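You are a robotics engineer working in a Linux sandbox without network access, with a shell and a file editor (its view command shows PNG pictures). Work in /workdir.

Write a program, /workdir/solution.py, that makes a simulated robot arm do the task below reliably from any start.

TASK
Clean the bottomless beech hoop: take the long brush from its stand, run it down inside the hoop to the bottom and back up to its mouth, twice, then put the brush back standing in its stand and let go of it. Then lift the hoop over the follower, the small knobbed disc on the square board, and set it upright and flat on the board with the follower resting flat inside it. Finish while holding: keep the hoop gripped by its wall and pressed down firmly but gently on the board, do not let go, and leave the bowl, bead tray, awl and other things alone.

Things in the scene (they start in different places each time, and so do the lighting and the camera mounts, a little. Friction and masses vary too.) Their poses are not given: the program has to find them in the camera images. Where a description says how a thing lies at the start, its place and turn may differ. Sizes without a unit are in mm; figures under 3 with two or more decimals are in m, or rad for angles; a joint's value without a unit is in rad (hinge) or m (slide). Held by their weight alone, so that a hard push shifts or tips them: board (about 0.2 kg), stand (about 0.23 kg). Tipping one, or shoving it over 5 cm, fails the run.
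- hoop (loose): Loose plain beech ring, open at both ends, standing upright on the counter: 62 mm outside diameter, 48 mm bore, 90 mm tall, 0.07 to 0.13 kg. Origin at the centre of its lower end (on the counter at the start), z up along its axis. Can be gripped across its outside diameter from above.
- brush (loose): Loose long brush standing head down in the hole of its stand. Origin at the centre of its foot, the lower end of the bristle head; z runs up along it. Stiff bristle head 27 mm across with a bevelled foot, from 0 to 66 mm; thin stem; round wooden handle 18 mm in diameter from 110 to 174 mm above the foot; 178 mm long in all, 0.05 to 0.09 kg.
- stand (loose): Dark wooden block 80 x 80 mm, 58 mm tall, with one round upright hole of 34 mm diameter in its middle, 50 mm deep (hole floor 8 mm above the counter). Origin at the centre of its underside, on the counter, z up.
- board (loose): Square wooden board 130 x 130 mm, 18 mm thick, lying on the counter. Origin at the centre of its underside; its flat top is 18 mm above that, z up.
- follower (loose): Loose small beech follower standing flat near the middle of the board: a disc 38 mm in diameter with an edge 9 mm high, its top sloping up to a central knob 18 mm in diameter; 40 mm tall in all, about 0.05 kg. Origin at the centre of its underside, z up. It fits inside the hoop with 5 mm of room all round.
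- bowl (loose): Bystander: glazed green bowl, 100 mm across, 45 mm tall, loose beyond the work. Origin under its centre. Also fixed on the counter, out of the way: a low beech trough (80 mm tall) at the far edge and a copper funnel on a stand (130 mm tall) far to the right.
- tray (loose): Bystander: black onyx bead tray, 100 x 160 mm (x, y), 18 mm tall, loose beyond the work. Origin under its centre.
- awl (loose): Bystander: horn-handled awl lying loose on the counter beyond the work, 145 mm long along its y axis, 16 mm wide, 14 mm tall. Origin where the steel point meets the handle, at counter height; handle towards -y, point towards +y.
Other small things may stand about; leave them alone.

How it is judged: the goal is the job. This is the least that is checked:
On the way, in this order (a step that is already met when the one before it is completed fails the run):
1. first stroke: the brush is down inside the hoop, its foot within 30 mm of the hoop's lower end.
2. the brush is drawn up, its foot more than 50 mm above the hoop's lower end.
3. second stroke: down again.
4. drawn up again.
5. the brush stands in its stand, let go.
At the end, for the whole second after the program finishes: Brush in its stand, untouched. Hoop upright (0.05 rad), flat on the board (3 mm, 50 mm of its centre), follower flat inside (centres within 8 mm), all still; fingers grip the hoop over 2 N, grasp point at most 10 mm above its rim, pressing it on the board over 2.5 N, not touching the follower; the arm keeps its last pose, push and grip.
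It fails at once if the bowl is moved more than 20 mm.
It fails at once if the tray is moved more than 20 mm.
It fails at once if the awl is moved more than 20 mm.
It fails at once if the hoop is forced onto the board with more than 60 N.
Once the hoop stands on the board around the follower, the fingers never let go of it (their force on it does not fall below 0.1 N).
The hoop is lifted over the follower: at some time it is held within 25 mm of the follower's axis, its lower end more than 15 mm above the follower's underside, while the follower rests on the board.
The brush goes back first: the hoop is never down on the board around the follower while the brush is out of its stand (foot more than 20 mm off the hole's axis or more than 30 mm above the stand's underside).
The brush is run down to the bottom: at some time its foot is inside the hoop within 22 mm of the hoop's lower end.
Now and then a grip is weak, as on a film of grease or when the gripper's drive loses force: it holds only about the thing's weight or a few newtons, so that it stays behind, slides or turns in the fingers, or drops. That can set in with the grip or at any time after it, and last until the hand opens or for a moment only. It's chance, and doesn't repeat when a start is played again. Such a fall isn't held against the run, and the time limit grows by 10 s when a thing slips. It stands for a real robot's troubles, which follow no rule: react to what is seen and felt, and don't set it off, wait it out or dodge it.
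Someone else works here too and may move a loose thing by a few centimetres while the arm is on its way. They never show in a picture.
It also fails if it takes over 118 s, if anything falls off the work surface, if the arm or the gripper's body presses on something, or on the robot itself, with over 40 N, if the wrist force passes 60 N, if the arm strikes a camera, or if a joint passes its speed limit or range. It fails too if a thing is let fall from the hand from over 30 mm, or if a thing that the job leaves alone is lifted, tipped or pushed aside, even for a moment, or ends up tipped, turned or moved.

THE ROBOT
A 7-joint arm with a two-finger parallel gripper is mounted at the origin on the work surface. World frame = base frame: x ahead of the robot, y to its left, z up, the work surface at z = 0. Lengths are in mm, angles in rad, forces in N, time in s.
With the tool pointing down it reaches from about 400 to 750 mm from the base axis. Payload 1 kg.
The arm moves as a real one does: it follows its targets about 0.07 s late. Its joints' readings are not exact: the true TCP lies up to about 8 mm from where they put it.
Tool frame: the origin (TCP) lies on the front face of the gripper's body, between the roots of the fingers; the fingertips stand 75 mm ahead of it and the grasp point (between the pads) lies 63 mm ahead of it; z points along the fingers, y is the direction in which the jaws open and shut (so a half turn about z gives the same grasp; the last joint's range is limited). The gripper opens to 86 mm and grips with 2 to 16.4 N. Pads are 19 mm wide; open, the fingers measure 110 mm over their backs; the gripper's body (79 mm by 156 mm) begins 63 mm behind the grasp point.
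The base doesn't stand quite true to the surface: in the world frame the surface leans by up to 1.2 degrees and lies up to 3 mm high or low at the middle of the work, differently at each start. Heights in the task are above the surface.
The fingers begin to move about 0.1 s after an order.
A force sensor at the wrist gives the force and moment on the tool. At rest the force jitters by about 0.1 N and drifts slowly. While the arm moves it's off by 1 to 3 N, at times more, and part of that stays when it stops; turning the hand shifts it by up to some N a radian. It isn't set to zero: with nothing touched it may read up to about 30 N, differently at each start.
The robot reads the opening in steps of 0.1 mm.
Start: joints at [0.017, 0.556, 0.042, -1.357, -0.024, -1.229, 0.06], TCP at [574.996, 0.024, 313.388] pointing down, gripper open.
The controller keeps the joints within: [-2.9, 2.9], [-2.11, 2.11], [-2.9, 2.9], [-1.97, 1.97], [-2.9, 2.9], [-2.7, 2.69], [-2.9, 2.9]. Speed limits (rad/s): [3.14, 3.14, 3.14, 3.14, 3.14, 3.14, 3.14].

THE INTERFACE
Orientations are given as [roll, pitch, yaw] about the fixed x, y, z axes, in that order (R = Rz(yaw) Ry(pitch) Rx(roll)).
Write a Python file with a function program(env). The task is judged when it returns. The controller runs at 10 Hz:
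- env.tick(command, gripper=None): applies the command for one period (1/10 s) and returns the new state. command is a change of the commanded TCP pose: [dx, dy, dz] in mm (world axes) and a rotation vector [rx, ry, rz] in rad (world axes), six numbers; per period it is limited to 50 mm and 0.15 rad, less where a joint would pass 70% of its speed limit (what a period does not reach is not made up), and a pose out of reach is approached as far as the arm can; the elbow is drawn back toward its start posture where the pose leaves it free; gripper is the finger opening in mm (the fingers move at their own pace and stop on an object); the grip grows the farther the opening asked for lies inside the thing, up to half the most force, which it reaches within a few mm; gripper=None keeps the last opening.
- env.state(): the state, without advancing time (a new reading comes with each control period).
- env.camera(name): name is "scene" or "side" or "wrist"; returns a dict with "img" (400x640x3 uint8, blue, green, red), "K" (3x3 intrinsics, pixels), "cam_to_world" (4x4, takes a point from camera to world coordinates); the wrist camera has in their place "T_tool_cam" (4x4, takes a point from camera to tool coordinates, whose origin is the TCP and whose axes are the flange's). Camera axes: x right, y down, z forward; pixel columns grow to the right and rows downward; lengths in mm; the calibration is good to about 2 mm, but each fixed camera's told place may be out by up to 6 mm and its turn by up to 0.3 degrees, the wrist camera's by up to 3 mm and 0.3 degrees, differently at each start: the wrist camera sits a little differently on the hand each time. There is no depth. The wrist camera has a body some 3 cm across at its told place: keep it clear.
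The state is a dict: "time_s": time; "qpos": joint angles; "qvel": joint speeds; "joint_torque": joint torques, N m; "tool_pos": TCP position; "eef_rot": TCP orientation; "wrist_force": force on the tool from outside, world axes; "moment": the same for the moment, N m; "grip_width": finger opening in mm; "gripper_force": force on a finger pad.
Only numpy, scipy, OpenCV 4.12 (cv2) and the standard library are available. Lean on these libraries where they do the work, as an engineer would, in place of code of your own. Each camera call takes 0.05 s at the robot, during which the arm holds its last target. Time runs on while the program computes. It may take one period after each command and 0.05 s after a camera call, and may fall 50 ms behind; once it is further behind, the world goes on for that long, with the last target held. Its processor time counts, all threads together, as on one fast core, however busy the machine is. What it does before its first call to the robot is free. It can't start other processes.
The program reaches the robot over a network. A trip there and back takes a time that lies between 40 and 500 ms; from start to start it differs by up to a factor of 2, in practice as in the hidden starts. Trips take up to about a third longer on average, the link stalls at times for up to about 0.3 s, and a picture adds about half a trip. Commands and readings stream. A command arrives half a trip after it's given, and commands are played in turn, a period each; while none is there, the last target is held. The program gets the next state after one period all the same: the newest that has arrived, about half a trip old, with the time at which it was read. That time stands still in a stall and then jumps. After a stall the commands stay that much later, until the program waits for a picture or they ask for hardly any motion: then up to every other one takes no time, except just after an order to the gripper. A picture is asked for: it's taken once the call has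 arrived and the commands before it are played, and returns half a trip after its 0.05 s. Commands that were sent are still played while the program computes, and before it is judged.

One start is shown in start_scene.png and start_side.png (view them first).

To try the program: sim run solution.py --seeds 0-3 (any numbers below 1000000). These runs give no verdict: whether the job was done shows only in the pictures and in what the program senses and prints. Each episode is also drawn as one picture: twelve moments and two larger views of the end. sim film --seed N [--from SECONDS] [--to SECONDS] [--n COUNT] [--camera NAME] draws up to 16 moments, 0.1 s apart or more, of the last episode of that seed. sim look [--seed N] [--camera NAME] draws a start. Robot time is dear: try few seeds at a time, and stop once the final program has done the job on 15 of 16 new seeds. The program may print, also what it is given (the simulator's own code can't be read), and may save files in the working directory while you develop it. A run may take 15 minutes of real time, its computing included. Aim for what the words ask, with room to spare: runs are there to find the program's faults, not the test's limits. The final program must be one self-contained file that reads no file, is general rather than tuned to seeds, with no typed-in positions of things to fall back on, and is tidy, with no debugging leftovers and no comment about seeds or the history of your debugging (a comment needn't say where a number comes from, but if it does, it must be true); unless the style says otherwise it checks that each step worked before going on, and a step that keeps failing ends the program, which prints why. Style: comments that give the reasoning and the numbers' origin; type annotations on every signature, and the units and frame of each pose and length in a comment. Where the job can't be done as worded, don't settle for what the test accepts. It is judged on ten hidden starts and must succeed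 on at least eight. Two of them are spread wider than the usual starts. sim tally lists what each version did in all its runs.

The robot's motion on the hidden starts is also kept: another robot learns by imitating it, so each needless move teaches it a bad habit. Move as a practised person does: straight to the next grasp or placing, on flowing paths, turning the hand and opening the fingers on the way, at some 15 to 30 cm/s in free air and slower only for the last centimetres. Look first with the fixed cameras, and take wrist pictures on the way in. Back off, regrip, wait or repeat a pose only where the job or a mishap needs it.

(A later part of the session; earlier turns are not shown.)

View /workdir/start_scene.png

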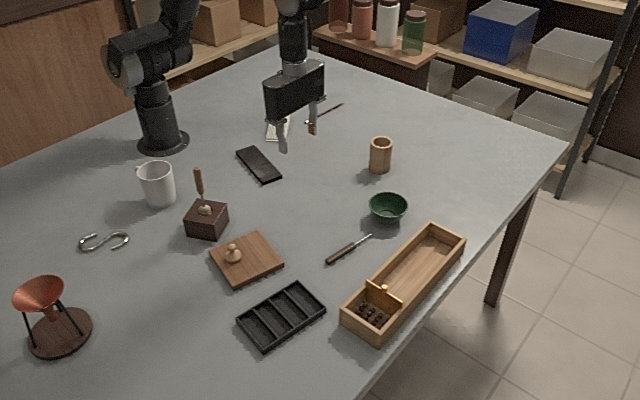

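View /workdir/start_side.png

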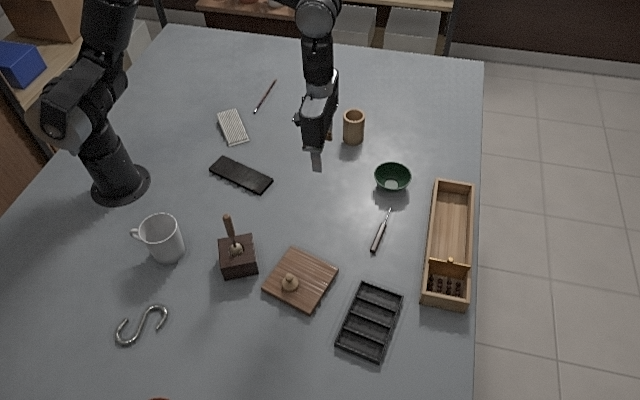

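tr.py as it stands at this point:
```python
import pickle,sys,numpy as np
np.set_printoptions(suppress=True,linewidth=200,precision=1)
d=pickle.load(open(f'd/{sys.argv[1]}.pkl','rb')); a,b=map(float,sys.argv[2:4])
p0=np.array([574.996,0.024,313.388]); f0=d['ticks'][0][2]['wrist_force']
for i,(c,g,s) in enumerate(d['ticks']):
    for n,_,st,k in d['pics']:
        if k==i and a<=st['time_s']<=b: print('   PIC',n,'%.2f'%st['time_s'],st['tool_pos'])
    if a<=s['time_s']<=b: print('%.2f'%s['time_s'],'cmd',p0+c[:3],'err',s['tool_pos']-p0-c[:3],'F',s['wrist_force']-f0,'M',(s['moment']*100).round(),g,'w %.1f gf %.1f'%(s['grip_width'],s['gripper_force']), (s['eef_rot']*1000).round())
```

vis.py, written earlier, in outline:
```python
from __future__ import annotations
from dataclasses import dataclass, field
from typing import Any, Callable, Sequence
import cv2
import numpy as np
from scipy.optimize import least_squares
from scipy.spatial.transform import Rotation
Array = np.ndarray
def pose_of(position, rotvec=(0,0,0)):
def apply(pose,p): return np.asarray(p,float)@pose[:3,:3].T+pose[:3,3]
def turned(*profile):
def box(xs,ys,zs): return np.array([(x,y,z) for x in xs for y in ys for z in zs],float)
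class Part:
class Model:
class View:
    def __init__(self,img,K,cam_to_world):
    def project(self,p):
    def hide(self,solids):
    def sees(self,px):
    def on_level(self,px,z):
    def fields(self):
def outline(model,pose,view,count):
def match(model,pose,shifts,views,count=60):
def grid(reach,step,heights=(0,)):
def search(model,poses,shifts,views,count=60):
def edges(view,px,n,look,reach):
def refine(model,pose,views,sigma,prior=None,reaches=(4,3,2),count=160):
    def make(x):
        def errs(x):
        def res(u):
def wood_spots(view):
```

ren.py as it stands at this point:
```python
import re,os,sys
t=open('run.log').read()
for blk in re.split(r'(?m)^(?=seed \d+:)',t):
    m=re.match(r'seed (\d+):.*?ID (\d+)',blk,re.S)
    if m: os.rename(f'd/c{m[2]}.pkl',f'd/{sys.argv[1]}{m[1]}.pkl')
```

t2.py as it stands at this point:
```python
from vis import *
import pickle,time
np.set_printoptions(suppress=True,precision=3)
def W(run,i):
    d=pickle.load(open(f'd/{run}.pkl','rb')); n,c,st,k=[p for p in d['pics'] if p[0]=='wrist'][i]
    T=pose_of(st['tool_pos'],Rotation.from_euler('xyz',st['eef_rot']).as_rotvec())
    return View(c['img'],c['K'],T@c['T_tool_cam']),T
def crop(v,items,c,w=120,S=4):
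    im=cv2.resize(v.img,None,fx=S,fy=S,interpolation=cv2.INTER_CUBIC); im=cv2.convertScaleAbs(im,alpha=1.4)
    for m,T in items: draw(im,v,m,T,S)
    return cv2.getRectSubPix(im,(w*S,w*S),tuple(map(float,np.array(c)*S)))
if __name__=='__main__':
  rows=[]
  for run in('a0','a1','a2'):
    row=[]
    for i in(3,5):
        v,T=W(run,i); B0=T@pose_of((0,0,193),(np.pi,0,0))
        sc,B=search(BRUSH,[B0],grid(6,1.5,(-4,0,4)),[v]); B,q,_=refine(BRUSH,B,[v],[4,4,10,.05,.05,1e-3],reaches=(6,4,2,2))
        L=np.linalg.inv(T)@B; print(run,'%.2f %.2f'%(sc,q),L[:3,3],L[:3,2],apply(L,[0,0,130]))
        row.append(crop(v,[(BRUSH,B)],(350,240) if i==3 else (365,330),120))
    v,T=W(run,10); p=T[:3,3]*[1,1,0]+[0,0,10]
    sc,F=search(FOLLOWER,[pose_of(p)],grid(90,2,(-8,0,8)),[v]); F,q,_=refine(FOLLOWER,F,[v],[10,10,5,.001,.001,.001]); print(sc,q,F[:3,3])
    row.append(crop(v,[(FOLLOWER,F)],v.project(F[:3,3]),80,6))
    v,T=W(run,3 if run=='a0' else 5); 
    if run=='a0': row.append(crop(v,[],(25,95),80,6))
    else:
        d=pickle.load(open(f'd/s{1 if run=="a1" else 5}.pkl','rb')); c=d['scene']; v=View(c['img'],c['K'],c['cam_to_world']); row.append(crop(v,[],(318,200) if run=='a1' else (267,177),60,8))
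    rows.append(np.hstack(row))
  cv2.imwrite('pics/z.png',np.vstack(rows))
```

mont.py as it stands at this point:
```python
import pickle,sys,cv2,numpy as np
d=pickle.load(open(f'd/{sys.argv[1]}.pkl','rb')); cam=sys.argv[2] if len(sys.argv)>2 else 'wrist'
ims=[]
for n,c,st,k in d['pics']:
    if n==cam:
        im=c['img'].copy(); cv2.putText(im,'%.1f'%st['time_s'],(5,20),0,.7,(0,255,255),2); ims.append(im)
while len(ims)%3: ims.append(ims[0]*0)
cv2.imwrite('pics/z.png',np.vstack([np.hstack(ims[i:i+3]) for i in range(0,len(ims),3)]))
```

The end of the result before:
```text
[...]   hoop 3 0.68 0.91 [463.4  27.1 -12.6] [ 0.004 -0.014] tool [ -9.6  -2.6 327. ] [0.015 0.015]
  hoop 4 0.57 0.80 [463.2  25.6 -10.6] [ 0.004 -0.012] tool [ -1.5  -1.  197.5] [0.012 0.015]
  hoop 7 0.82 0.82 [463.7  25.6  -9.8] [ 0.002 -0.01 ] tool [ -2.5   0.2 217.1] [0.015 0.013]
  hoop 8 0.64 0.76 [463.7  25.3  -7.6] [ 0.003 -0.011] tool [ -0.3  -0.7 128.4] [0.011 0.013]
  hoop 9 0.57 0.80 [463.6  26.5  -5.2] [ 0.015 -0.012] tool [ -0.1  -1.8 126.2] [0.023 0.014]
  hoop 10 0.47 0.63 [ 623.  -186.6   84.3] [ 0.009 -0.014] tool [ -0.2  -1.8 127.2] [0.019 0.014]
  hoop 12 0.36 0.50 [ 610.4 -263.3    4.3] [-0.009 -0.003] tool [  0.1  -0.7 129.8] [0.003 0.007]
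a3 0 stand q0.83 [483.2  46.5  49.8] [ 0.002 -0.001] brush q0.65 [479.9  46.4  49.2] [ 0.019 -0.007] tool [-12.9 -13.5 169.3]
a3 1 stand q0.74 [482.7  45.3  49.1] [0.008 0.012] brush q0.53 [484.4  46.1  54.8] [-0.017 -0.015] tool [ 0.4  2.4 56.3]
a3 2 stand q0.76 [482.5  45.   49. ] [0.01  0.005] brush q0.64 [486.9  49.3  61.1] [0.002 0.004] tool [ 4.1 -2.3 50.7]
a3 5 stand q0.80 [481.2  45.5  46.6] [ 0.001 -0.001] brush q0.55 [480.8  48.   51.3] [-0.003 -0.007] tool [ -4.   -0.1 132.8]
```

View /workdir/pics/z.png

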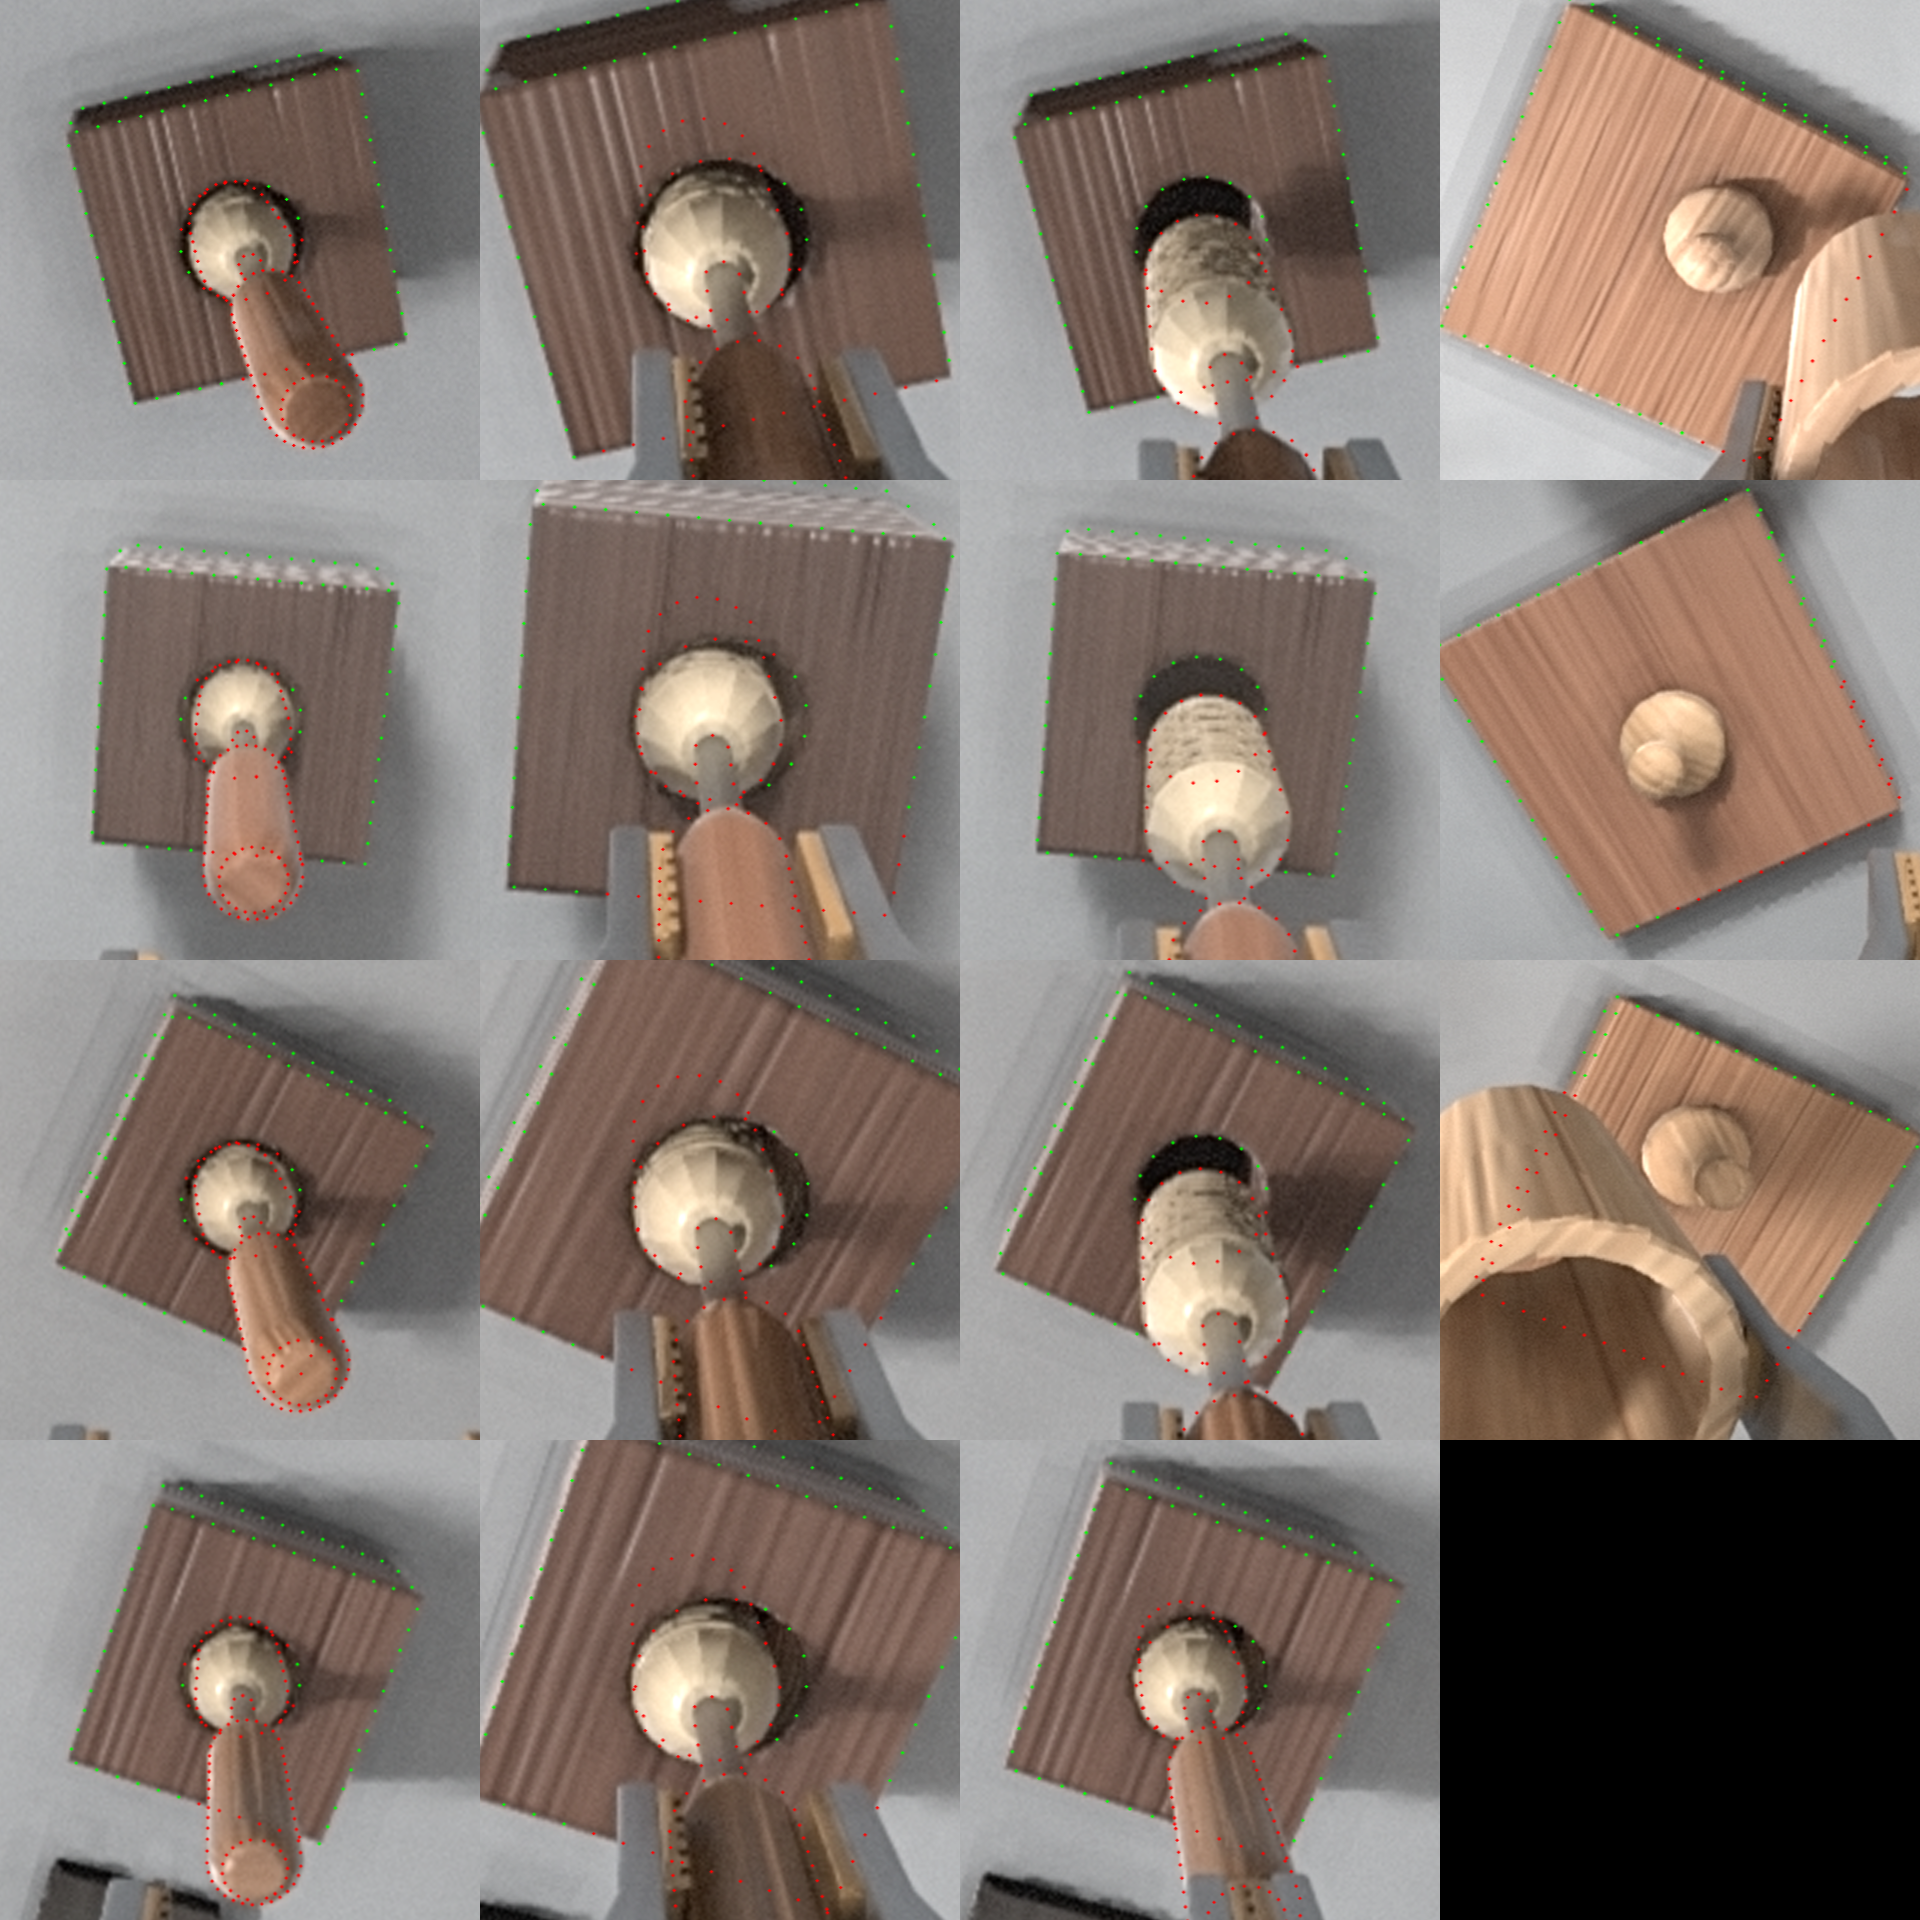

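```bash
cd /workdir; python3 tr.py a1 24.3 28.5 | cut -c1-150; cat > t4.py <<'E'
from t2 import *
def fingers(T,w):
    return [apply(T,np.r_[box((-10,10),(s*w/2,s*(w/2+8)),(50,76)),box((-12,12),(s*(w/2+3),s*(w/2+15)),(0,30))]) for s in(-1,1)]+[apply(T,box((-30,30),(-78,78),(-20,0)))]
def hoop(p): return Model('hoop',[Part(turned((p[0],0),(p[1],p[3])),WARM),Part(turned((p[1],p[3])),PLAIN,False),Part(turned((p[2],p[3])),PLAIN,False)],90)
def bundle(mk,p,sp,groups,poses,sig):
    # groups: list of list of (view, pre-transform)
    p0=np.array(p,float); x=np.r_[p0,np.zeros(5*len(poses))]; n=len(p0)
    def P(x,g): y=x[n+5*g:n+5*g+5]; return poses[g]@pose_of(y[:3],(y[3],y[4],0))
    for reach in(5,4,3,2,2):
        m=mk(x[:n]); obs=[]
        eps=[mk(x[:n]+np.eye(n)[j]*1e-3) for j in range(n)]
        for g,vs in enumerate(groups):
            for v,pre in vs:
                T=pre@P(x,g); pts,nn,look=outline(m,T,v,250); px=v.project(apply(T,pts)); k=v.sees(px)
                pts,nn,look,px=pts[k],nn[k],look[k],px[k]
                off,w=edges(v,px,nn,look,reach)
                # sensitivity of each point to profile parameters by nearest model vertex pair
                allv=np.vstack([q.points for q in m.parts]); J=[]
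                rr=np.hypot(allv[:,0],allv[:,1]); 
                for e in eps:
                    p2,n2,_=outline(e,T,v,250)
                    d=np.linalg.norm(pts[:,None]-p2[None],axis=2).argmin(1); dd=(p2[d]-pts)/1e-3; dd[np.linalg.norm(dd,axis=1)>60]=0; J.append(dd)
                obs.append((g,v,pre,pts,np.array(J),nn,px+off[:,None]*nn,w))
        xc=x[:n].copy()
        def res(x):
            out=[]
            for g,v,pre,pts,J,nn,q,w in obs:
                e=((v.project(apply(pre@P(x,g),pts+np.tensordot(x[:n]-xc,J,1)))-q)*nn).sum(1)/(reach/3)
                out.append(np.sqrt(w*np.log1p(e*e))*np.sign(e))
            return np.r_[np.concatenate(out),(x[:n]-p0)/sp,x[n:]/np.tile(sig,len(poses))]
        r=least_squares(res,x); x=r.x; print(x[:n].round(2),round(r.cost))
    return mk(x[:n]),[P(x,g) for g in range(len(poses))]
groups=[];poses=[]
for run,ids in(('a0',(3,4,7,8)),('a1',(3,4,7,8)),('a2',(3,4,7,8)),('a3',(3,4))):
    d=pickle.load(open(f'd/{run}.pkl','rb')); ws=[p[2]['grip_width'] for p in d['pics'] if p[0]=='wrist']; g=[]
    for i in ids:
        v,T=W(run,i); v.hide(fingers(T,ws[i])+([apply(T@pose_of((-3,0,195),(np.pi,0,0)),p.points) for p in BRUSH.parts] if i<5 and run!='a3' else [])); g.append((v,np.eye(4)))
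        if i==4: sc,H=search(HOOP,[pose_of(T[:3,3]*[1,1,0])],grid(20,2,(-16,-8,0,8)),[v]); H,q,vis=refine(HOOP,H,[v],[20,20,20,.015,.015,.001],reaches=(6,4,2,2))
    groups.append(g); poses.append(H)
m,ps=bundle(hoop,[31,31,24,90],[2,2,2,.01],groups,poses,[9,9,9,.05,.05]); print([p[:3,3] for p in ps])
rows=[np.hstack([crop(v,[(m,ps[g])],v.project(apply(ps[g],[0,0,60])),w,S) for (v,_),w,S in zip(groups[g],(120,160,160,240),(4,3,3,2))]) for g in range(2)]
def brush(p): return Model('b',[Part(turned((p[0]-3.5,0),(p[0],p[1]),(p[0],p[2]),(4.5,66)),PLAIN),Part(turned((p[3],66),(p[3],p[4])),PLAIN),Part(turned((3.5,p[4]),(p[5],p[6]),(p[5],174),(p[7],178)),WARM),Part(turned((p[7],178)),PLAIN,False)],130)
groups=[];poses=[]
for run,z in(('a0',59.4),('a1',53.3),('a2',55)):
    v2,T2=W(run,2); g=[]
    for i in(3,5): v,T=W(run,i); v.hide(fingers(T,30)[2:]); g.append((v,T))
    groups.append(g); poses.append(pose_of((-2,0,T2[2,3]-(z-50)),(np.pi,0,0))); print(poses[-1][:3,3])
m,ps=bundle(brush,[13.5,5,57,3,101,9,110,6],[1,4,4,1,4,1,2,1],groups,poses,[9,9,.01,.05,.05]); print([p[:3,3] for p in ps],[p[:3,2] for p in ps])
rows+=[np.hstack([crop(groups[g][1][0],[(m,groups[g][1][1]@ps[g])],c,120,4) for c in((350,235),(368,340))]) for g in (0,1)]
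cv2.imwrite('pics/z.png',np.vstack(rows[:2]+[np.hstack(rows[2:])]))
E
python3 t4.py
```

View /workdir/pics/z.png

```text
24.40 cmd [ 591.4 -280.3  123.9] err [-0.3  0.1 -0.8] F [-0.  -0.1 -0.2] M [ -3.  12. -25.] 0 w 85.5 gf 0.0 [3139.    1.   -0.]
24.50 cmd [ 591.4 -280.3  123.9] err [-0.2 -0.  -0.6] F [ 0.5 -0.1 -0. ] M [ -4.  11. -26.] None w 85.5 gf 0.0 [3139.    0.   -0.]
24.60 cmd [ 591.4 -280.3  123.9] err [-0.3  0.  -0.8] F [-0.2 -0.  -0.1] M [ -3.  11. -26.] None w 81.5 gf 0.0 [3139.    1.   -1.]
24.69 cmd [ 591.4 -280.3  123.9] err [-0.2 -0.2 -0.6] F [ 0.1 -0.8 -0.4] M [-15.  12. -28.] None w 67.3 gf 0.1 [3139.    0.   -1.]
24.80 cmd [ 591.4 -280.3  123.9] err [-0.2 -0.2 -0.5] F [ 0.1 -0.1  0.8] M [ -2.  12. -26.] None w 60.8 gf 8.2 [3139.    0.   -1.]
24.90 cmd [ 591.4 -280.3  123.9] err [-0.2 -0.3 -0.5] F [0.1 0.1 0.9] M [  6.   9. -26.] None w 60.8 gf 8.2 [3139.   -0.   -1.]
25.00 cmd [ 591.4 -280.3  123.9] err [-0.3 -0.1 -0.7] F [ 0.4 -0.4  0.5] M [ -5.  10. -26.] None w 60.4 gf 7.0 [3139.    0.   -1.]
25.10 cmd [ 591.4 -280.3  123.9] err [-0.3 -0.2 -0.7] F [ 0.2 -0.1  0.3] M [  1.  12. -26.] None w 60.4 gf 6.9 [3139.    0.   -2.]
25.19 cmd [ 591.4 -280.3  123.9] err [-0.3 -0.1 -0.7] F [ 0.3 -0.2  0.2] M [  1.  11. -26.] None w 60.4 gf 6.9 [3139.    1.   -1.]
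25.30 cmd [ 591.4 -280.3  123.9] err [-0.3 -0.1 -0.7] F [0.2 0.2 0.3] M [  4.   9. -27.] None w 60.4 gf 6.9 [3139.    1.   -1.]
25.38 cmd [ 591.4 -280.3  123.9] err [-0.3 -0.1 -0.7] F [0.1 0.1 0.3] M [  4.  10. -26.] None w 60.4 gf 6.9 [3139.    1.   -1.]
   PIC wrist 25.69 [ 590.9 -280.9  123.2]
   PIC scene 25.98 [ 590.7 -281.1  123.4]
26.07 cmd [ 591.4 -280.3  127.2] err [-0.6 -1.  -3.4] F [ 0.6 -0.2 -0.4] M [  0.  11. -26.] None w 60.4 gf 6.9 [3138.    0.   -2.]
26.17 cmd [ 591.4 -280.3  137.2] err [ -0.5  -1.  -13.3] F [ 0.2 -0.2 -0.7] M [ -1.  12. -27.] None w 60.4 gf 6.9 [3138.    0.   -2.]
26.27 cmd [ 591.3 -280.2  153.8] err [ -0.6  -1.  -28.5] F [ 1.  -0.7 -1.2] M [  1.   9. -26.] None w 60.4 gf 6.9 [3138.   -0.   -2.]
26.38 cmd [ 591.2 -280.2  173.4] err [ -2.7   0.1 -40.5] F [-1.2  0.2 -1.8] M [ -2.  17. -27.] None w 60.4 gf 6.9 [3140.    6.   -1.]
26.47 cmd [ 591.2 -280.1  192.9] err [ -2.1   0.5 -50.1] F [ 0.1  1.  -3.2] M [ -5.   9. -26.] None w 60.4 gf 6.9 [3140.    5.   -1.]
26.57 cmd [ 591.1 -280.1  212.4] err [ -1.3  -0.2 -48.4] F [-0.5 -0.  -1.7] M [ -4.  10. -26.] None w 52.1 gf 0.0 [3138.    3.   -1.]
26.68 cmd [ 591.  -280.1  231.9] err [ -0.7  -0.7 -46.7] F [-0.8 -1.   0.2] M [ -5.  10. -26.] None w 15.7 gf 0.0 [3136.    0.   -2.]
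26.77 cmd [ 590.9 -280.   251.4] err [ -1.   -0.6 -48.6] F [-0.3 -0.9  1.8] M [ -4.  11. -25.] None w 2.3 gf 0.0 [3136.    1.   -2.]
26.80 cmd [ 590.9 -280.   270.9] err [ -0.9  -0.6 -61.6] F [-1.2 -1.   0.7] M [ -4.  10. -26.] None w 1.2 gf 0.0 [3136.    1.   -2.]
26.96 cmd [ 590.8 -279.9  290.5] err [ -1.   -0.3 -50.1] F [-0.8  0.5  1.8] M [ -4.  11. -26.] None w 0.5 gf 0.0 [3137.    1.   -3.]
27.07 cmd [ 590.7 -279.2  309.9] err [  0.7  -2.  -52.8] F [ 1.1 -0.8  1.7] M [-12.   1. -26.] None w 0.5 gf 0.0 [3133.   -8.   -3.]
27.15 cmd [ 590.7 -273.8  325.5] err [ -2.2  -5.  -65. ] F [-0.3 -0.7 -2.2] M [ -0.  17. -26.] None w 0.5 gf 0.0 [-3139.     8.    -2.]
27.27 cmd [ 590.8 -263.6  335.8] err [ -0.8 -16.  -47.8] F [ 1.1 -0.1  1.6] M [ -6.   9. -26.] None w 0.5 gf 0.0 [3140.    1.   -2.]
27.37 cmd [ 590.9 -247.5  341.6] err [ -1.2 -31.8 -35.8] F [-0.8 -0.7  0.9] M [ -4.  12. -26.] None w 0.5 gf 0.0 [3140.    1.   -1.]
27.47 cmd [ 591.  -224.6  343.3] err [ -2.3 -52.5 -21. ] F [-0.8 -0.2 -0.7] M [ -4.  13. -26.] None w 0.5 gf 0.0 [3139.    1.   -4.]
27.57 cmd [ 591.2 -200.2  344.7] err [ -3.4 -69.2 -10. ] F [-0.3 -0.5  0.5] M [ -8.  15. -27.] None w 0.5 gf 0.0 [3137.    1.   -9.]
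27.67 cmd [ 591.4 -175.9  346.2] err [ -0.3 -78.9  -3.4] F [ 1.5 -1.9  1.6] M [ -8.   8. -26.] None w 0.5 gf 0.0 [3134.   -6.   -5.]
27.77 cmd [ 591.6 -151.5  347.6] err [  0.5 -75.6  -2.3] F [-1.3 -0.8  0.6] M [ -5.  12. -26.] None w 0.5 gf 0.0 [3138.   -3.    2.]
27.88 cmd [ 591.8 -127.2  349. ] err [  1.5 -72.3  -2.9] F [-0.6 -0.4 -1.1] M [  0.  10. -26.] None w 0.5 gf 0.0 [3141.   -3.    7.]
27.98 cmd [ 592.  -102.8  350.5] err [  1.2 -73.1  -2.3] F [-0.1 -1.2 -0.1] M [ -6.  11. -27.] None w 0.5 gf 0.0 [3140.   -3.    6.]
28.07 cmd [592.1 -78.4 351.9] err [  1.1 -72.8  -2.3] F [0.9 0.4 0.2] M [ -3.  10. -26.] None w 0.5 gf 0.0 [3140.   -3.    7.]
28.16 cmd [592.3 -54.1 353.3] err [  1.1 -76.6  -2.4] F [-0.2  1.7  0.3] M [ -4.  10. -26.] None w 0.5 gf 0.0 [3140.   -3.    7.]
28.27 cmd [592.5 -29.7 354.7] err [  0.9 -74.7  -2.2] F [-0.2 -1.6 -0.2] M [ -4.  10. -27.] None w 0.5 gf 0.0 [3140.   -3.    7.]
28.35 cmd [592.7  -5.4 356.2] err [  0.7 -78.7  -2.4] F [ 1.6 -1.  -0.7] M [ -4.  10. -26.] None w 0.5 gf 0.0 [3140.   -3.    7.]
28.48 cmd [592.9  19.  357.6] err [  0.4 -73.1  -1.9] F [ 1.5 -0.7  1.3] M [ -4.  11. -27.] None w 0.5 gf 0.0 [3139.   -3.    6.]
[30.18 29.68 23.54 90.  ] 437
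[30.07 29.5  23.44 90.  ] 476
[30.04 29.46 23.37 90.  ] 620
[30.1 29.4 23.3 90. ] 706
[30.09 29.39 23.27 90.  ] 671
[array([ 566.546, -305.279,   -0.702]), array([ 592.514, -279.907,   -0.057]), array([465.645,  26.101,  -1.665]), array([ 539.249, -157.246,    0.343])]
[ -2.      0.    192.713]
[ -2.      0.    191.568]
[ -2.      0.    189.444]
[ 13.88   8.19  56.43   3.32 100.83   9.21 111.54   5.49] 137
[ 13.96   8.63  56.46   3.37 100.86   9.14 111.67   6.09] 138
[ 14.01   8.41  56.38   3.39 100.9    9.05 111.65   5.95] 154
[ 14.09   8.51  56.08   3.36 101.35   9.01 111.69   5.98] 199
[ 14.09   8.94  56.14   3.36 101.1    9.05 111.57   5.9 ] 192
[array([ -3.749,  -0.747, 192.713]), array([ -2.516,  -1.937, 191.568]), array([ -1.251,   0.874, 189.444])] [array([ 0.007, -0.003, -1.   ]), array([ 0.015,  0.006, -1.   ]), array([-0.006, -0.007, -1.   ])]
```

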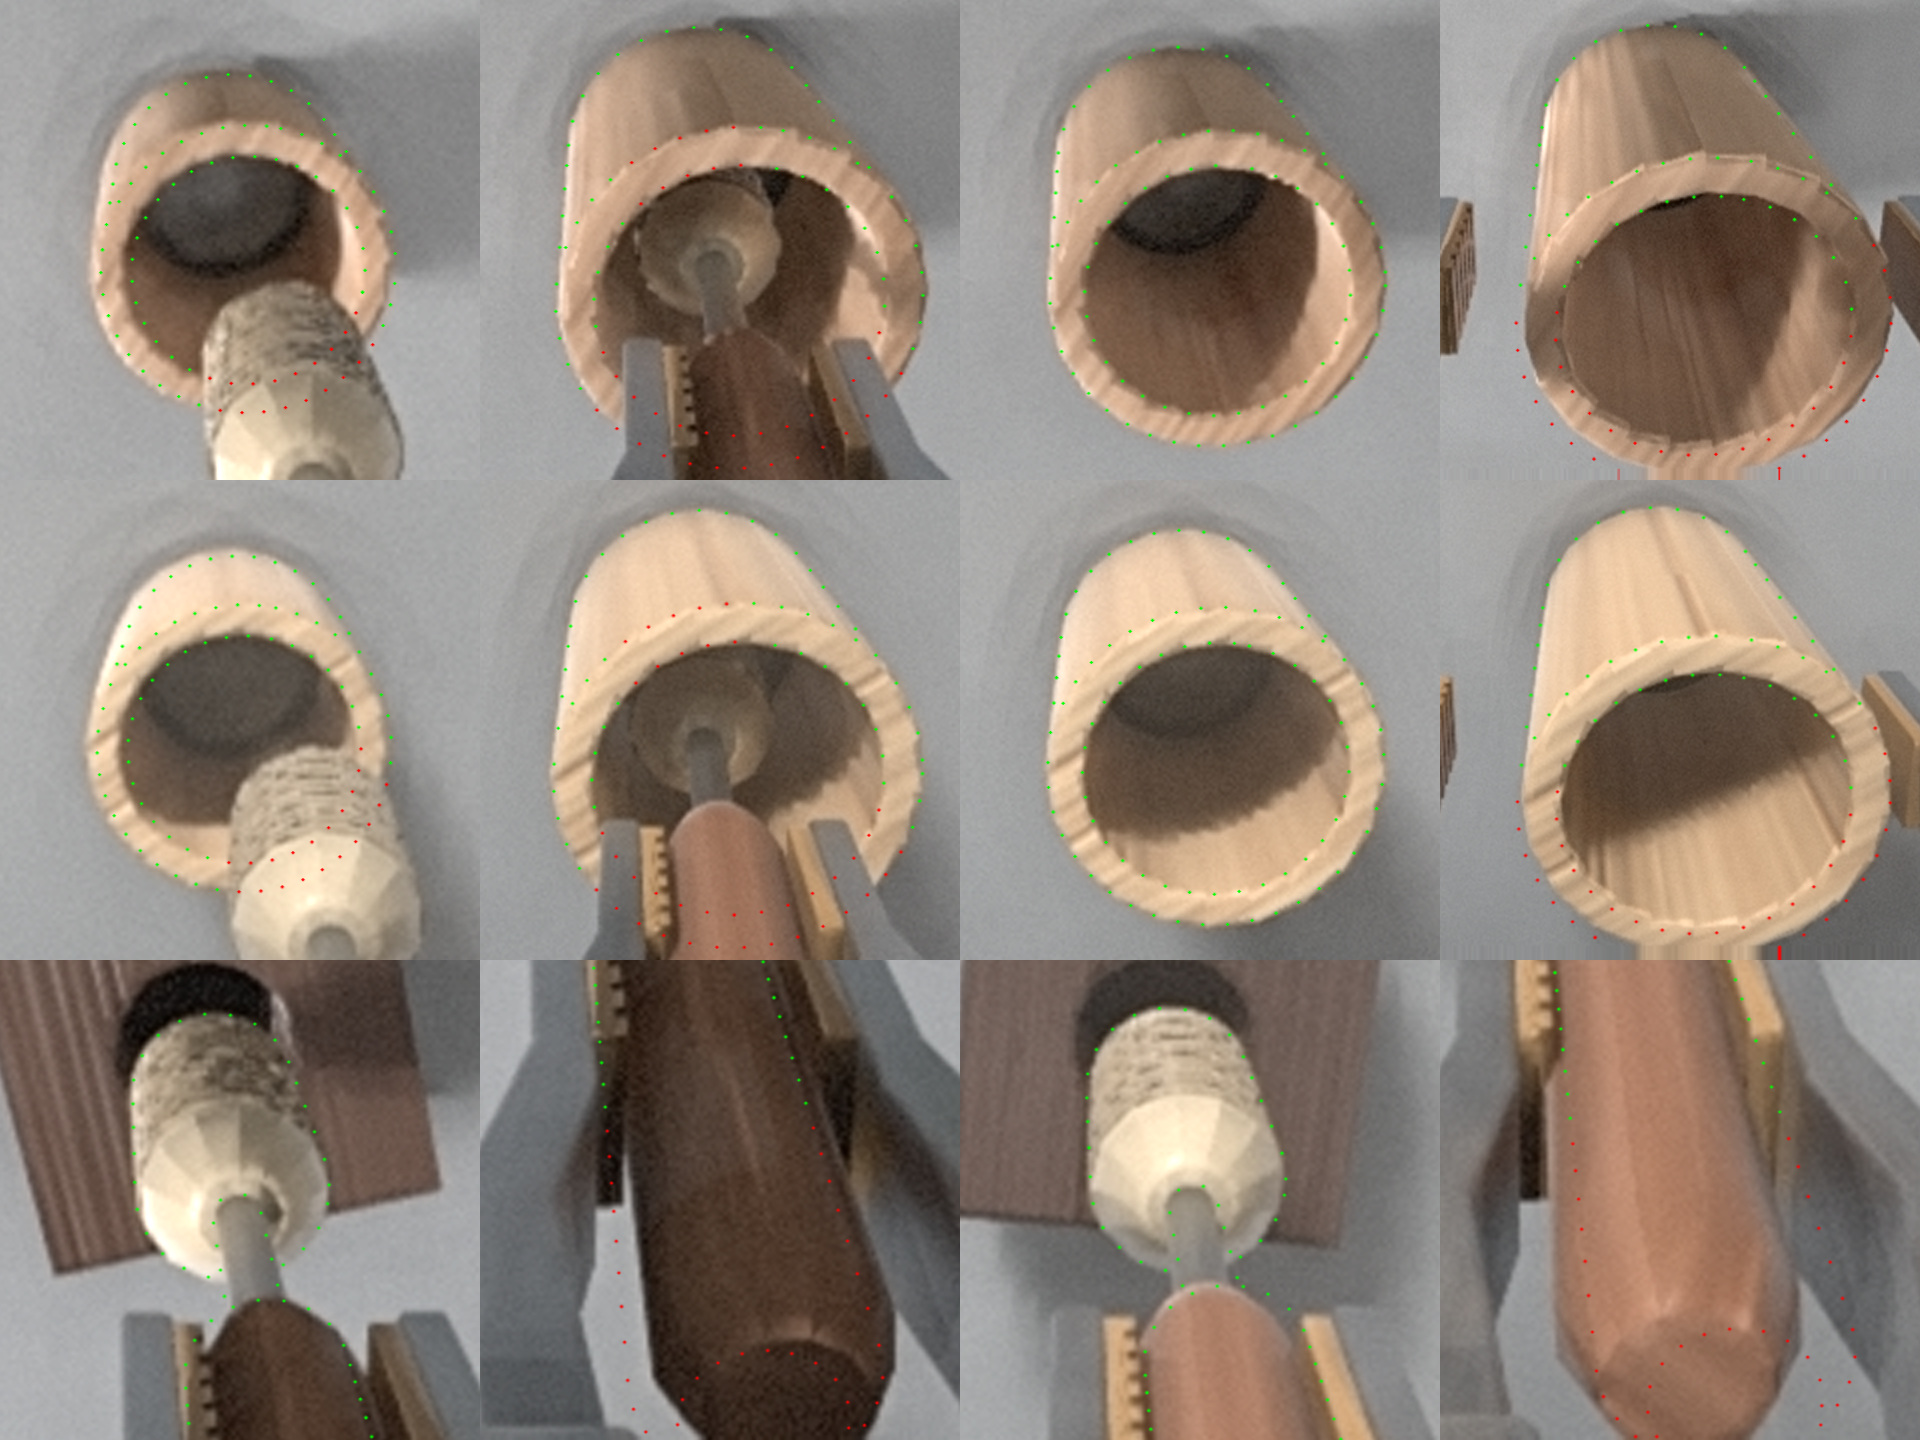

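```bash
cd /workdir; sed -i 's/box((-30,30),(-78,78),(-20,0))/box((-14,14),(-78,78),(-5,0))/' t4.py; python3 - <<'E'
s=open('/workdir/t4.py').read()
a=s.index("m,ps=bundle(hoop"); b=s.index("def brush")
s=s[:a]+'''for p in([31,31,24,90],[30.6,30.6,23.7,90],[30.4,30.4,23.5,90],[30.4,30.1,23.7,90],[30.2,30,23.4,90]):
    m=hoop(p); print(p)
    for g,H in zip(groups,poses):
        r=[refine(m,H,[v],[20,20,20,.015,.015,.001],reaches=(8,6,4,2,2)) for v,_ in g]
        print('  ',[(round(x[0][2,3],1).item(),round(x[1],2)) for x in r],[x[0][:2,3].round(1).tolist() for x in r])
rows=[]
'''+s[b:].replace("rows[:2]+[np.hstack(rows[2:])]","rows")
open('/workdir/t4.py','w').write(s)
E
python3 t4.py
```

View /workdir/pics/z.png

```text
[31, 31, 24, 90]
   [(-14.2, 0.87), (-9.2, 0.87), (-9.4, 0.84), (-8.0, 0.76)] [[565.3, -302.7], [564.1, -305.9], [564.2, -305.2], [564.5, -306.3]]
   [(-11.8, 0.89), (-8.7, 0.82), (-8.5, 0.81), (-7.0, 0.78)] [[591.4, -277.4], [589.9, -280.1], [590.1, -280.4], [590.1, -281.1]]
   [(-12.4, 0.9), (-10.8, 0.8), (-9.7, 0.81), (-7.8, 0.73)] [[463.4, 27.2], [463.2, 25.7], [463.7, 25.7], [463.5, 25.3]]
   [(-14.4, 0.89), (-12.0, 0.78)] [[537.3, -153.9], [536.3, -157.8]]
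[30.6, 30.6, 23.7, 90]
   [(-10.0, 0.89), (-7.0, 0.87), (-7.0, 0.83), (-6.6, 0.73)] [[566.2, -302.6], [564.9, -305.7], [565.0, -304.9], [565.3, -306.1]]
   [(-7.6, 0.9), (-6.3, 0.82), (-6.2, 0.84), (-5.6, 0.77)] [[592.4, -277.4], [590.8, -279.8], [591.0, -280.2], [590.9, -280.9]]
   [(-8.5, 0.9), (-8.3, 0.79), (-7.2, 0.81), (-6.4, 0.73)] [[464.4, 27.3], [463.9, 26.0], [464.6, 25.9], [464.5, 25.5]]
   [(-10.4, 0.91), (-9.5, 0.8)] [[538.4, -154.0], [537.1, -157.6]]
[30.4, 30.4, 23.5, 90]
   [(-8.0, 0.89), (-6.0, 0.83), (-5.6, 0.83), (-6.1, 0.72)] [[566.7, -302.6], [565.4, -305.5], [565.5, -304.8], [565.3, -305.9]]
   [(-5.9, 0.9), (-5.2, 0.8), (-4.9, 0.81), (-4.8, 0.77)] [[592.8, -277.4], [591.3, -279.7], [591.4, -280.1], [591.3, -280.8]]
   [(-6.7, 0.92), (-7.6, 0.74), (-5.8, 0.81), (-5.6, 0.71)] [[464.8, 27.5], [464.2, 26.2], [465.0, 26.0], [465.0, 25.6]]
   [(-8.5, 0.89), (-8.3, 0.83)] [[538.9, -154.1], [537.6, -157.5]]
[30.4, 30.1, 23.7, 90]
   [(-5.8, 0.9), (-4.2, 0.81), (-5.1, 0.86), (-5.4, 0.7)] [[566.7, -302.4], [565.7, -305.4], [565.5, -304.8], [566.1, -306.0]]
   [(-3.3, 0.91), (-3.8, 0.88), (-4.6, 0.91), (-4.4, 0.82)] [[593.2, -277.4], [591.5, -279.8], [591.5, -280.1], [591.5, -280.8]]
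   [(-4.2, 0.87), (-3.4, 0.84), (-5.3, 0.87), (-4.7, 0.8)] [[465.1, 27.4], [464.9, 26.2], [464.9, 26.1], [464.6, 26.1]]
   [(-6.8, 0.93), (-7.4, 0.86)] [[539.0, -153.9], [537.6, -157.4]]
[30.2, 30, 23.4, 90]
   [(-4.3, 0.88), (-3.7, 0.84), (-3.8, 0.87), (-4.9, 0.76)] [[567.2, -302.4], [566.0, -305.4], [566.0, -304.7], [566.3, -305.8]]
   [(-1.9, 0.9), (-2.7, 0.86), (-3.0, 0.87), (-3.8, 0.82)] [[593.5, -277.3], [591.9, -279.7], [592.0, -280.0], [591.8, -280.6]]
   [(-2.0, 0.89), (-3.6, 0.85), (-4.0, 0.85), (-4.3, 0.65)] [[465.7, 27.5], [465.2, 26.1], [465.4, 26.1], [465.5, 25.9]]
   [(-5.1, 0.93), (-6.6, 0.78)] [[539.6, -154.1], [537.9, -157.4]]
[ -2.      0.    192.713]
[ -2.      0.    191.568]
[ -2.      0.    189.444]
[ 13.94   6.63  55.96   3.33  99.99   9.02 112.18   6.07] 183
[ 14.04   6.93  55.91   3.36  99.65   8.97 113.34   5.94] 162
[ 14.05   7.38  56.12   3.36  99.39   8.98 114.18   5.96] 175
[ 14.11   7.56  55.92   3.34  99.07   9.02 114.62   5.99] 200
[ 14.11   7.72  55.94   3.31  98.73   9.01 114.72   5.94] 191
[array([ -4.231,  -1.111, 192.714]), array([ -2.769,  -1.902, 191.568]), array([ -1.751,   1.145, 189.444])] [array([ 0.014,  0.009, -1.   ]), array([ 0.017,  0.006, -1.   ]), array([ 0.005, -0.012, -1.   ])]
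```

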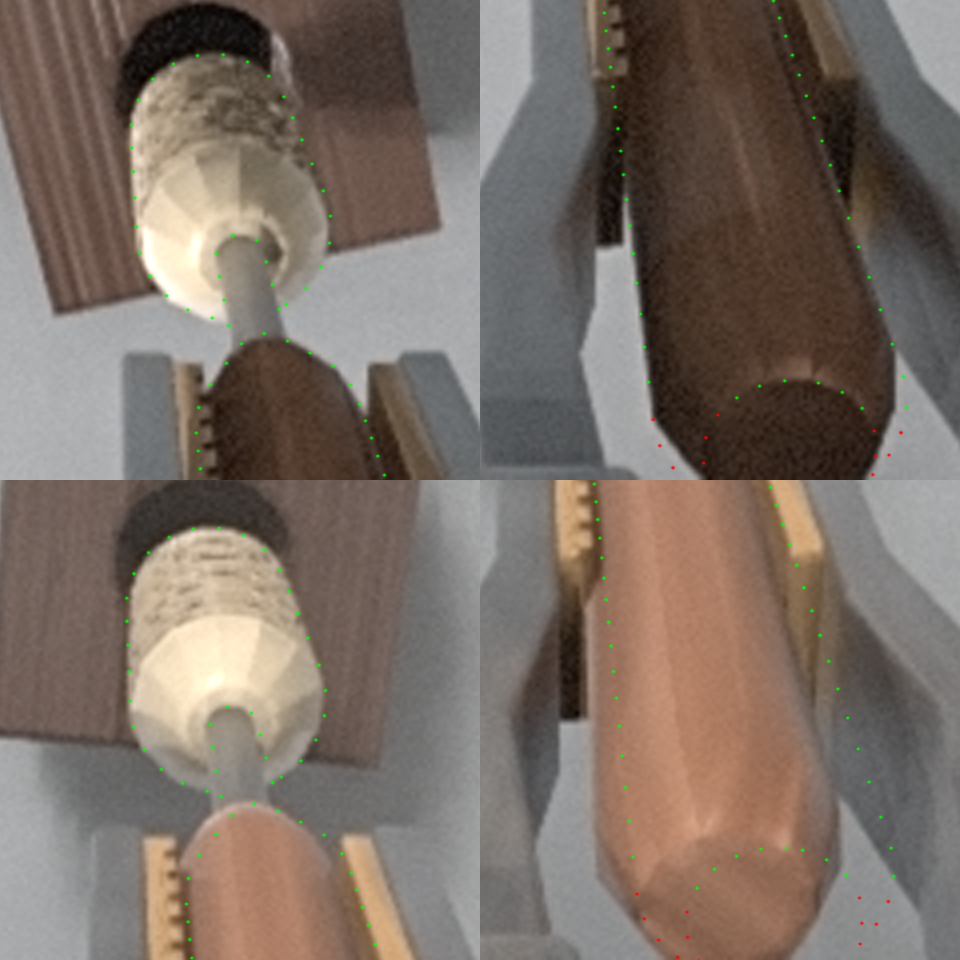

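```bash
cd /workdir; cat > t5.py <<'E'
from vis import *
import pickle,itertools
np.set_printoptions(suppress=True,precision=3,linewidth=200)
S=[t[2] for r in('a0','a1','a2') for t in pickle.load(open(f'd/{r}.pkl','rb'))['ticks'][::9]]
Q=np.array([s['qpos'] for s in S]);P=np.array([s['tool_pos'] for s in S]);R=Rotation.from_euler('xyz',[s['eef_rot'] for s in S])
print(Q.min(0),Q.max(0))
def fk(q,sg,L):
    r=Rotation.identity(len(q)); p=np.zeros((len(q),3))
    for j,ax in enumerate('zyzyzyz'):
        p=p+r.apply(L[j]); r=r*Rotation.from_euler(ax,sg[j]*q[:,j])
    return p+r.apply(L[7]),r
best=[]
for sg in itertools.product((1,-1),repeat=7):
    _,r=fk(Q,sg,np.zeros((8,3))); d=r.inv()*R; best.append(((d*d.mean().inv()).magnitude().max(),sg,d.mean().as_rotvec()))
best.sort(key=lambda b:b[0]); print(best[:2]); sg=best[0][1]
def LL(x): L=np.zeros((8,3)); L[[1,3,5,7],2]=x[:4]; L[3,0]=x[4];L[4,0]=x[5];L[7,0]=x[6]; L[1,0]=x[7]; return L
r=least_squares(lambda x:(fk(Q,sg,LL(x))[0]-P).ravel(),[300,400,400,200,0,0,0,0]); print(r.x,np.abs(r.fun).max())
d=pickle.load(open('d/s0.pkl','rb'));c=d['scene'];v=View(c['img'],c['K'],c['cam_to_world'])
print('mug',v.on_level([168,184],0),v.on_level([163,157],95),'funnel',v.on_level([73,320],0),'phone',v.on_level([265,152],0),'bowl',v.on_level([412,180],45),'tray',v.on_level([293,303],10),'trough',v.on_level([[350,292],[437,213]],80))
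E
python3 t5.py
```

```text
[-0.499  0.371 -0.109 -1.899 -0.087 -1.438 -0.441] [ 0.623  0.909  0.141 -1.003  0.088 -0.588  0.723]
[(np.float64(5.925513683901994e-16), (1, 1, 1, -1, 1, -1, 1), array([0.   , 0.   , 3.142])), (np.float64(0.01964085488951743), (-1, 1, -1, -1, -1, -1, -1), array([-0.   ,  0.007, -3.141]))]
[1341.006  494.908  334.088 1351.221  -48.012   16.732   -0.403   31.056] 31.26869356532086
mug [[ 194.895 -155.976    0.   ]] [[ 202.589 -155.158   95.   ]] funnel [[ 403.087 -550.491    0.   ]] phone [[290.314 119.07    0.   ]] bowl [[712.557 242.986  45.   ]] tray [[ 723.535 -228.81    10.   ]] trough [[ 827.876 -172.338   80.   ]
 [ 841.56   140.116   80.   ]]
```

```bash
cd /workdir; cat > e2.py <<'E'
DOWN=np.diag([1.,-1,-1])
def program(env):
    env=Log(env); env.camera('scene'); arm=Arm(env); arm.pos=np.array([574.996,0.024,313.388]); arm.rot=DOWN
    for p,rv in(((560,0,380),(0,.7,0)),((560,100,380),(.7,0,0)),((600,0,380),(0,-.7,0)),((560,-100,400),(-.7,0,.5))):
        arm.move([(p,60)],Rotation.from_rotvec(rv).as_matrix()@DOWN); arm.wait(5); print(arm.state['qpos'].round(2),(arm.state['tool_pos']-p).round(1),arm.state['wrist_force'].round(1))
    env.save()
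E
cat vis.py mot.py log.py e2.py > dev.py; sim run dev.py --seeds 1 | tee run.log; python3 ren.py k; cat > t5.py <<'E'
from vis import *
import pickle,itertools
np.set_printoptions(suppress=True,precision=2,linewidth=200)
S=[t[2] for r in('a0','a1','k1') for t in pickle.load(open(f'd/{r}.pkl','rb'))['ticks']]
Q=np.array([s['qpos'] for s in S]);P=np.array([s['tool_pos'] for s in S])
sg=(1,1,1,-1,1,-1,1); r=Rotation.identity(len(Q)); A=[r.as_matrix()]
for j,ax in enumerate('zyzyzyz'):
    r=r*Rotation.from_euler(ax,sg[j]*Q[:,j]); A.append(r.as_matrix())
A=np.concatenate(A,2).reshape(-1,24); x=np.linalg.lstsq(A,P.ravel(),rcond=1e-9)[0]; print(x.reshape(8,3),np.abs(A@x-P.ravel()).max())
E
python3 t5.py
```

```text
seed 1: ran (10.7 s)
  peaks (forces smoothed over 0.04 s; joint_speed as a share of its limit): {'wrist_N': 1.29, 'joint_speed': 0.36}
  printed:
    [-0.05  0.86  0.24 -0.72 -0.09 -2.26  0.14] [0.3 0.2 1. ] [  3.7 -17.2  -9.3]
    [-0.23  0.48  0.26 -1.36  0.59 -1.36 -0.14] [-0.1  0.  -0.2] [  2.8 -17.8  -9.8]
    [ 0.15  0.33 -0.13 -1.7   0.03 -0.41  0.02] [-0.4  0.   0.4] [  1.  -17.3  -6.9]
    [ 0.3   0.51 -0.3  -1.48 -0.61 -1.09 -0.2 ] [ 0.6 -0.3  0.9] [  3.6 -14.5  -7. ]
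    ID 1197659
seed 1 drawn, picture: /workdir/pics/film_23_1.png
1 run
[[ -0.    -0.   141.1 ]
 [  0.    47.14 141.1 ]
 [ -0.    47.14 226.56]
 [  0.   -36.26 226.56]
 [  0.   -36.26 175.93]
 [ -0.   -22.95 175.93]
 [  0.   -22.95 117.16]
 [ -0.    -0.   117.16]] 2.6455504453792855e-12
```

```bash
cd /workdir; cat > e2.py <<'E'
DOWN=np.diag([1.,-1,-1])
def program(env):
    env=Log(env); env.camera('scene'); arm=Arm(env); arm.pos=np.array([574.996,0.024,313.388]); arm.rot=DOWN
    for p in((470,0,300),(450,0,150),(430,0,150),(410,0,150),(390,0,140),(380,100,140),(450,100,200),(450,100,350),(660,330,330),(700,330,330)):
        arm.move([(p,150)]); arm.wait(6); print(p,arm.state['qpos'].round(2),(arm.state['tool_pos']-p).round(1),arm.state['eef_rot'].round(3))
    env.save()
E
cat vis.py mot.py log.py e2.py > dev.py; sim run dev.py --seeds 1 | tee run.log; python3 ren.py k
```

```text
seed 1: ran (17.1 s)
  peaks (forces smoothed over 0.04 s; joint_speed as a share of its limit): {'wrist_N': 2.15, 'joint_speed': 0.7}
  printed:
    (470, 0, 300) [ 0.08  0.37 -0.04 -1.7   0.02 -1.06  0.03] [0.4 0.  1.7] [-3.141 -0.004  0.   ]
    (450, 0, 150) [ 0.11  0.58 -0.08 -1.92  0.07 -0.65 -0.02] [-0.1  0.  -0.3] [3.142e+00 1.000e-03 0.000e+00]
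    (430, 0, 150) [ 0.17  0.57 -0.16 -1.95  0.15 -0.63 -0.08] [-0.3  0.2 -0.3] [3.141e+00 1.000e-03 1.000e-03]
    (410, 0, 150) [ 0.29  0.6  -0.32 -1.96  0.31 -0.63 -0.23] [ 0.7 -0.1  0.6] [-3.141e+00 -3.000e-03 -0.000e+00]
    (390, 0, 140) [ 0.42  0.68 -0.52 -1.97  0.55 -0.64 -0.46] [-0.4  0.4 -0.6] [3.141e+00 2.000e-03 1.000e-03]
    (380, 100, 140) [ 0.7   0.71 -0.56 -1.95  0.6  -0.66 -0.24] [-0.2 -0.4  0.1] [ 3.141e+00  0.000e+00 -1.000e-03]
    (450, 100, 200) [ 0.63  0.67 -0.55 -1.71  0.43 -0.88 -0.11] [1.1 0.3 0.8] [-3.141e+00 -2.000e-03  1.000e-03]
    (450, 100, 350) [ 0.55  0.41 -0.39 -1.55  0.16 -1.21  0.13] [0.8 0.3 1.3] [-3.141e+00 -1.000e-03  0.000e+00]
    (660, 330, 330) [ 0.46  1.    0.16 -0.45 -0.13 -1.7   0.53] [ 0.2  1.6 -2.7] [3.141e+00 2.000e-03 1.000e-03]
    (700, 330, 330) [ 0.34  1.06  0.87 -0.31 -0.78 -1.88  0.57] [-12.6   0.5  -3.1] [3.135e+00 1.000e-03 1.200e-02]
    ID 1197659
seed 1 drawn, picture: /workdir/pics/film_24_1.png
1 run
```

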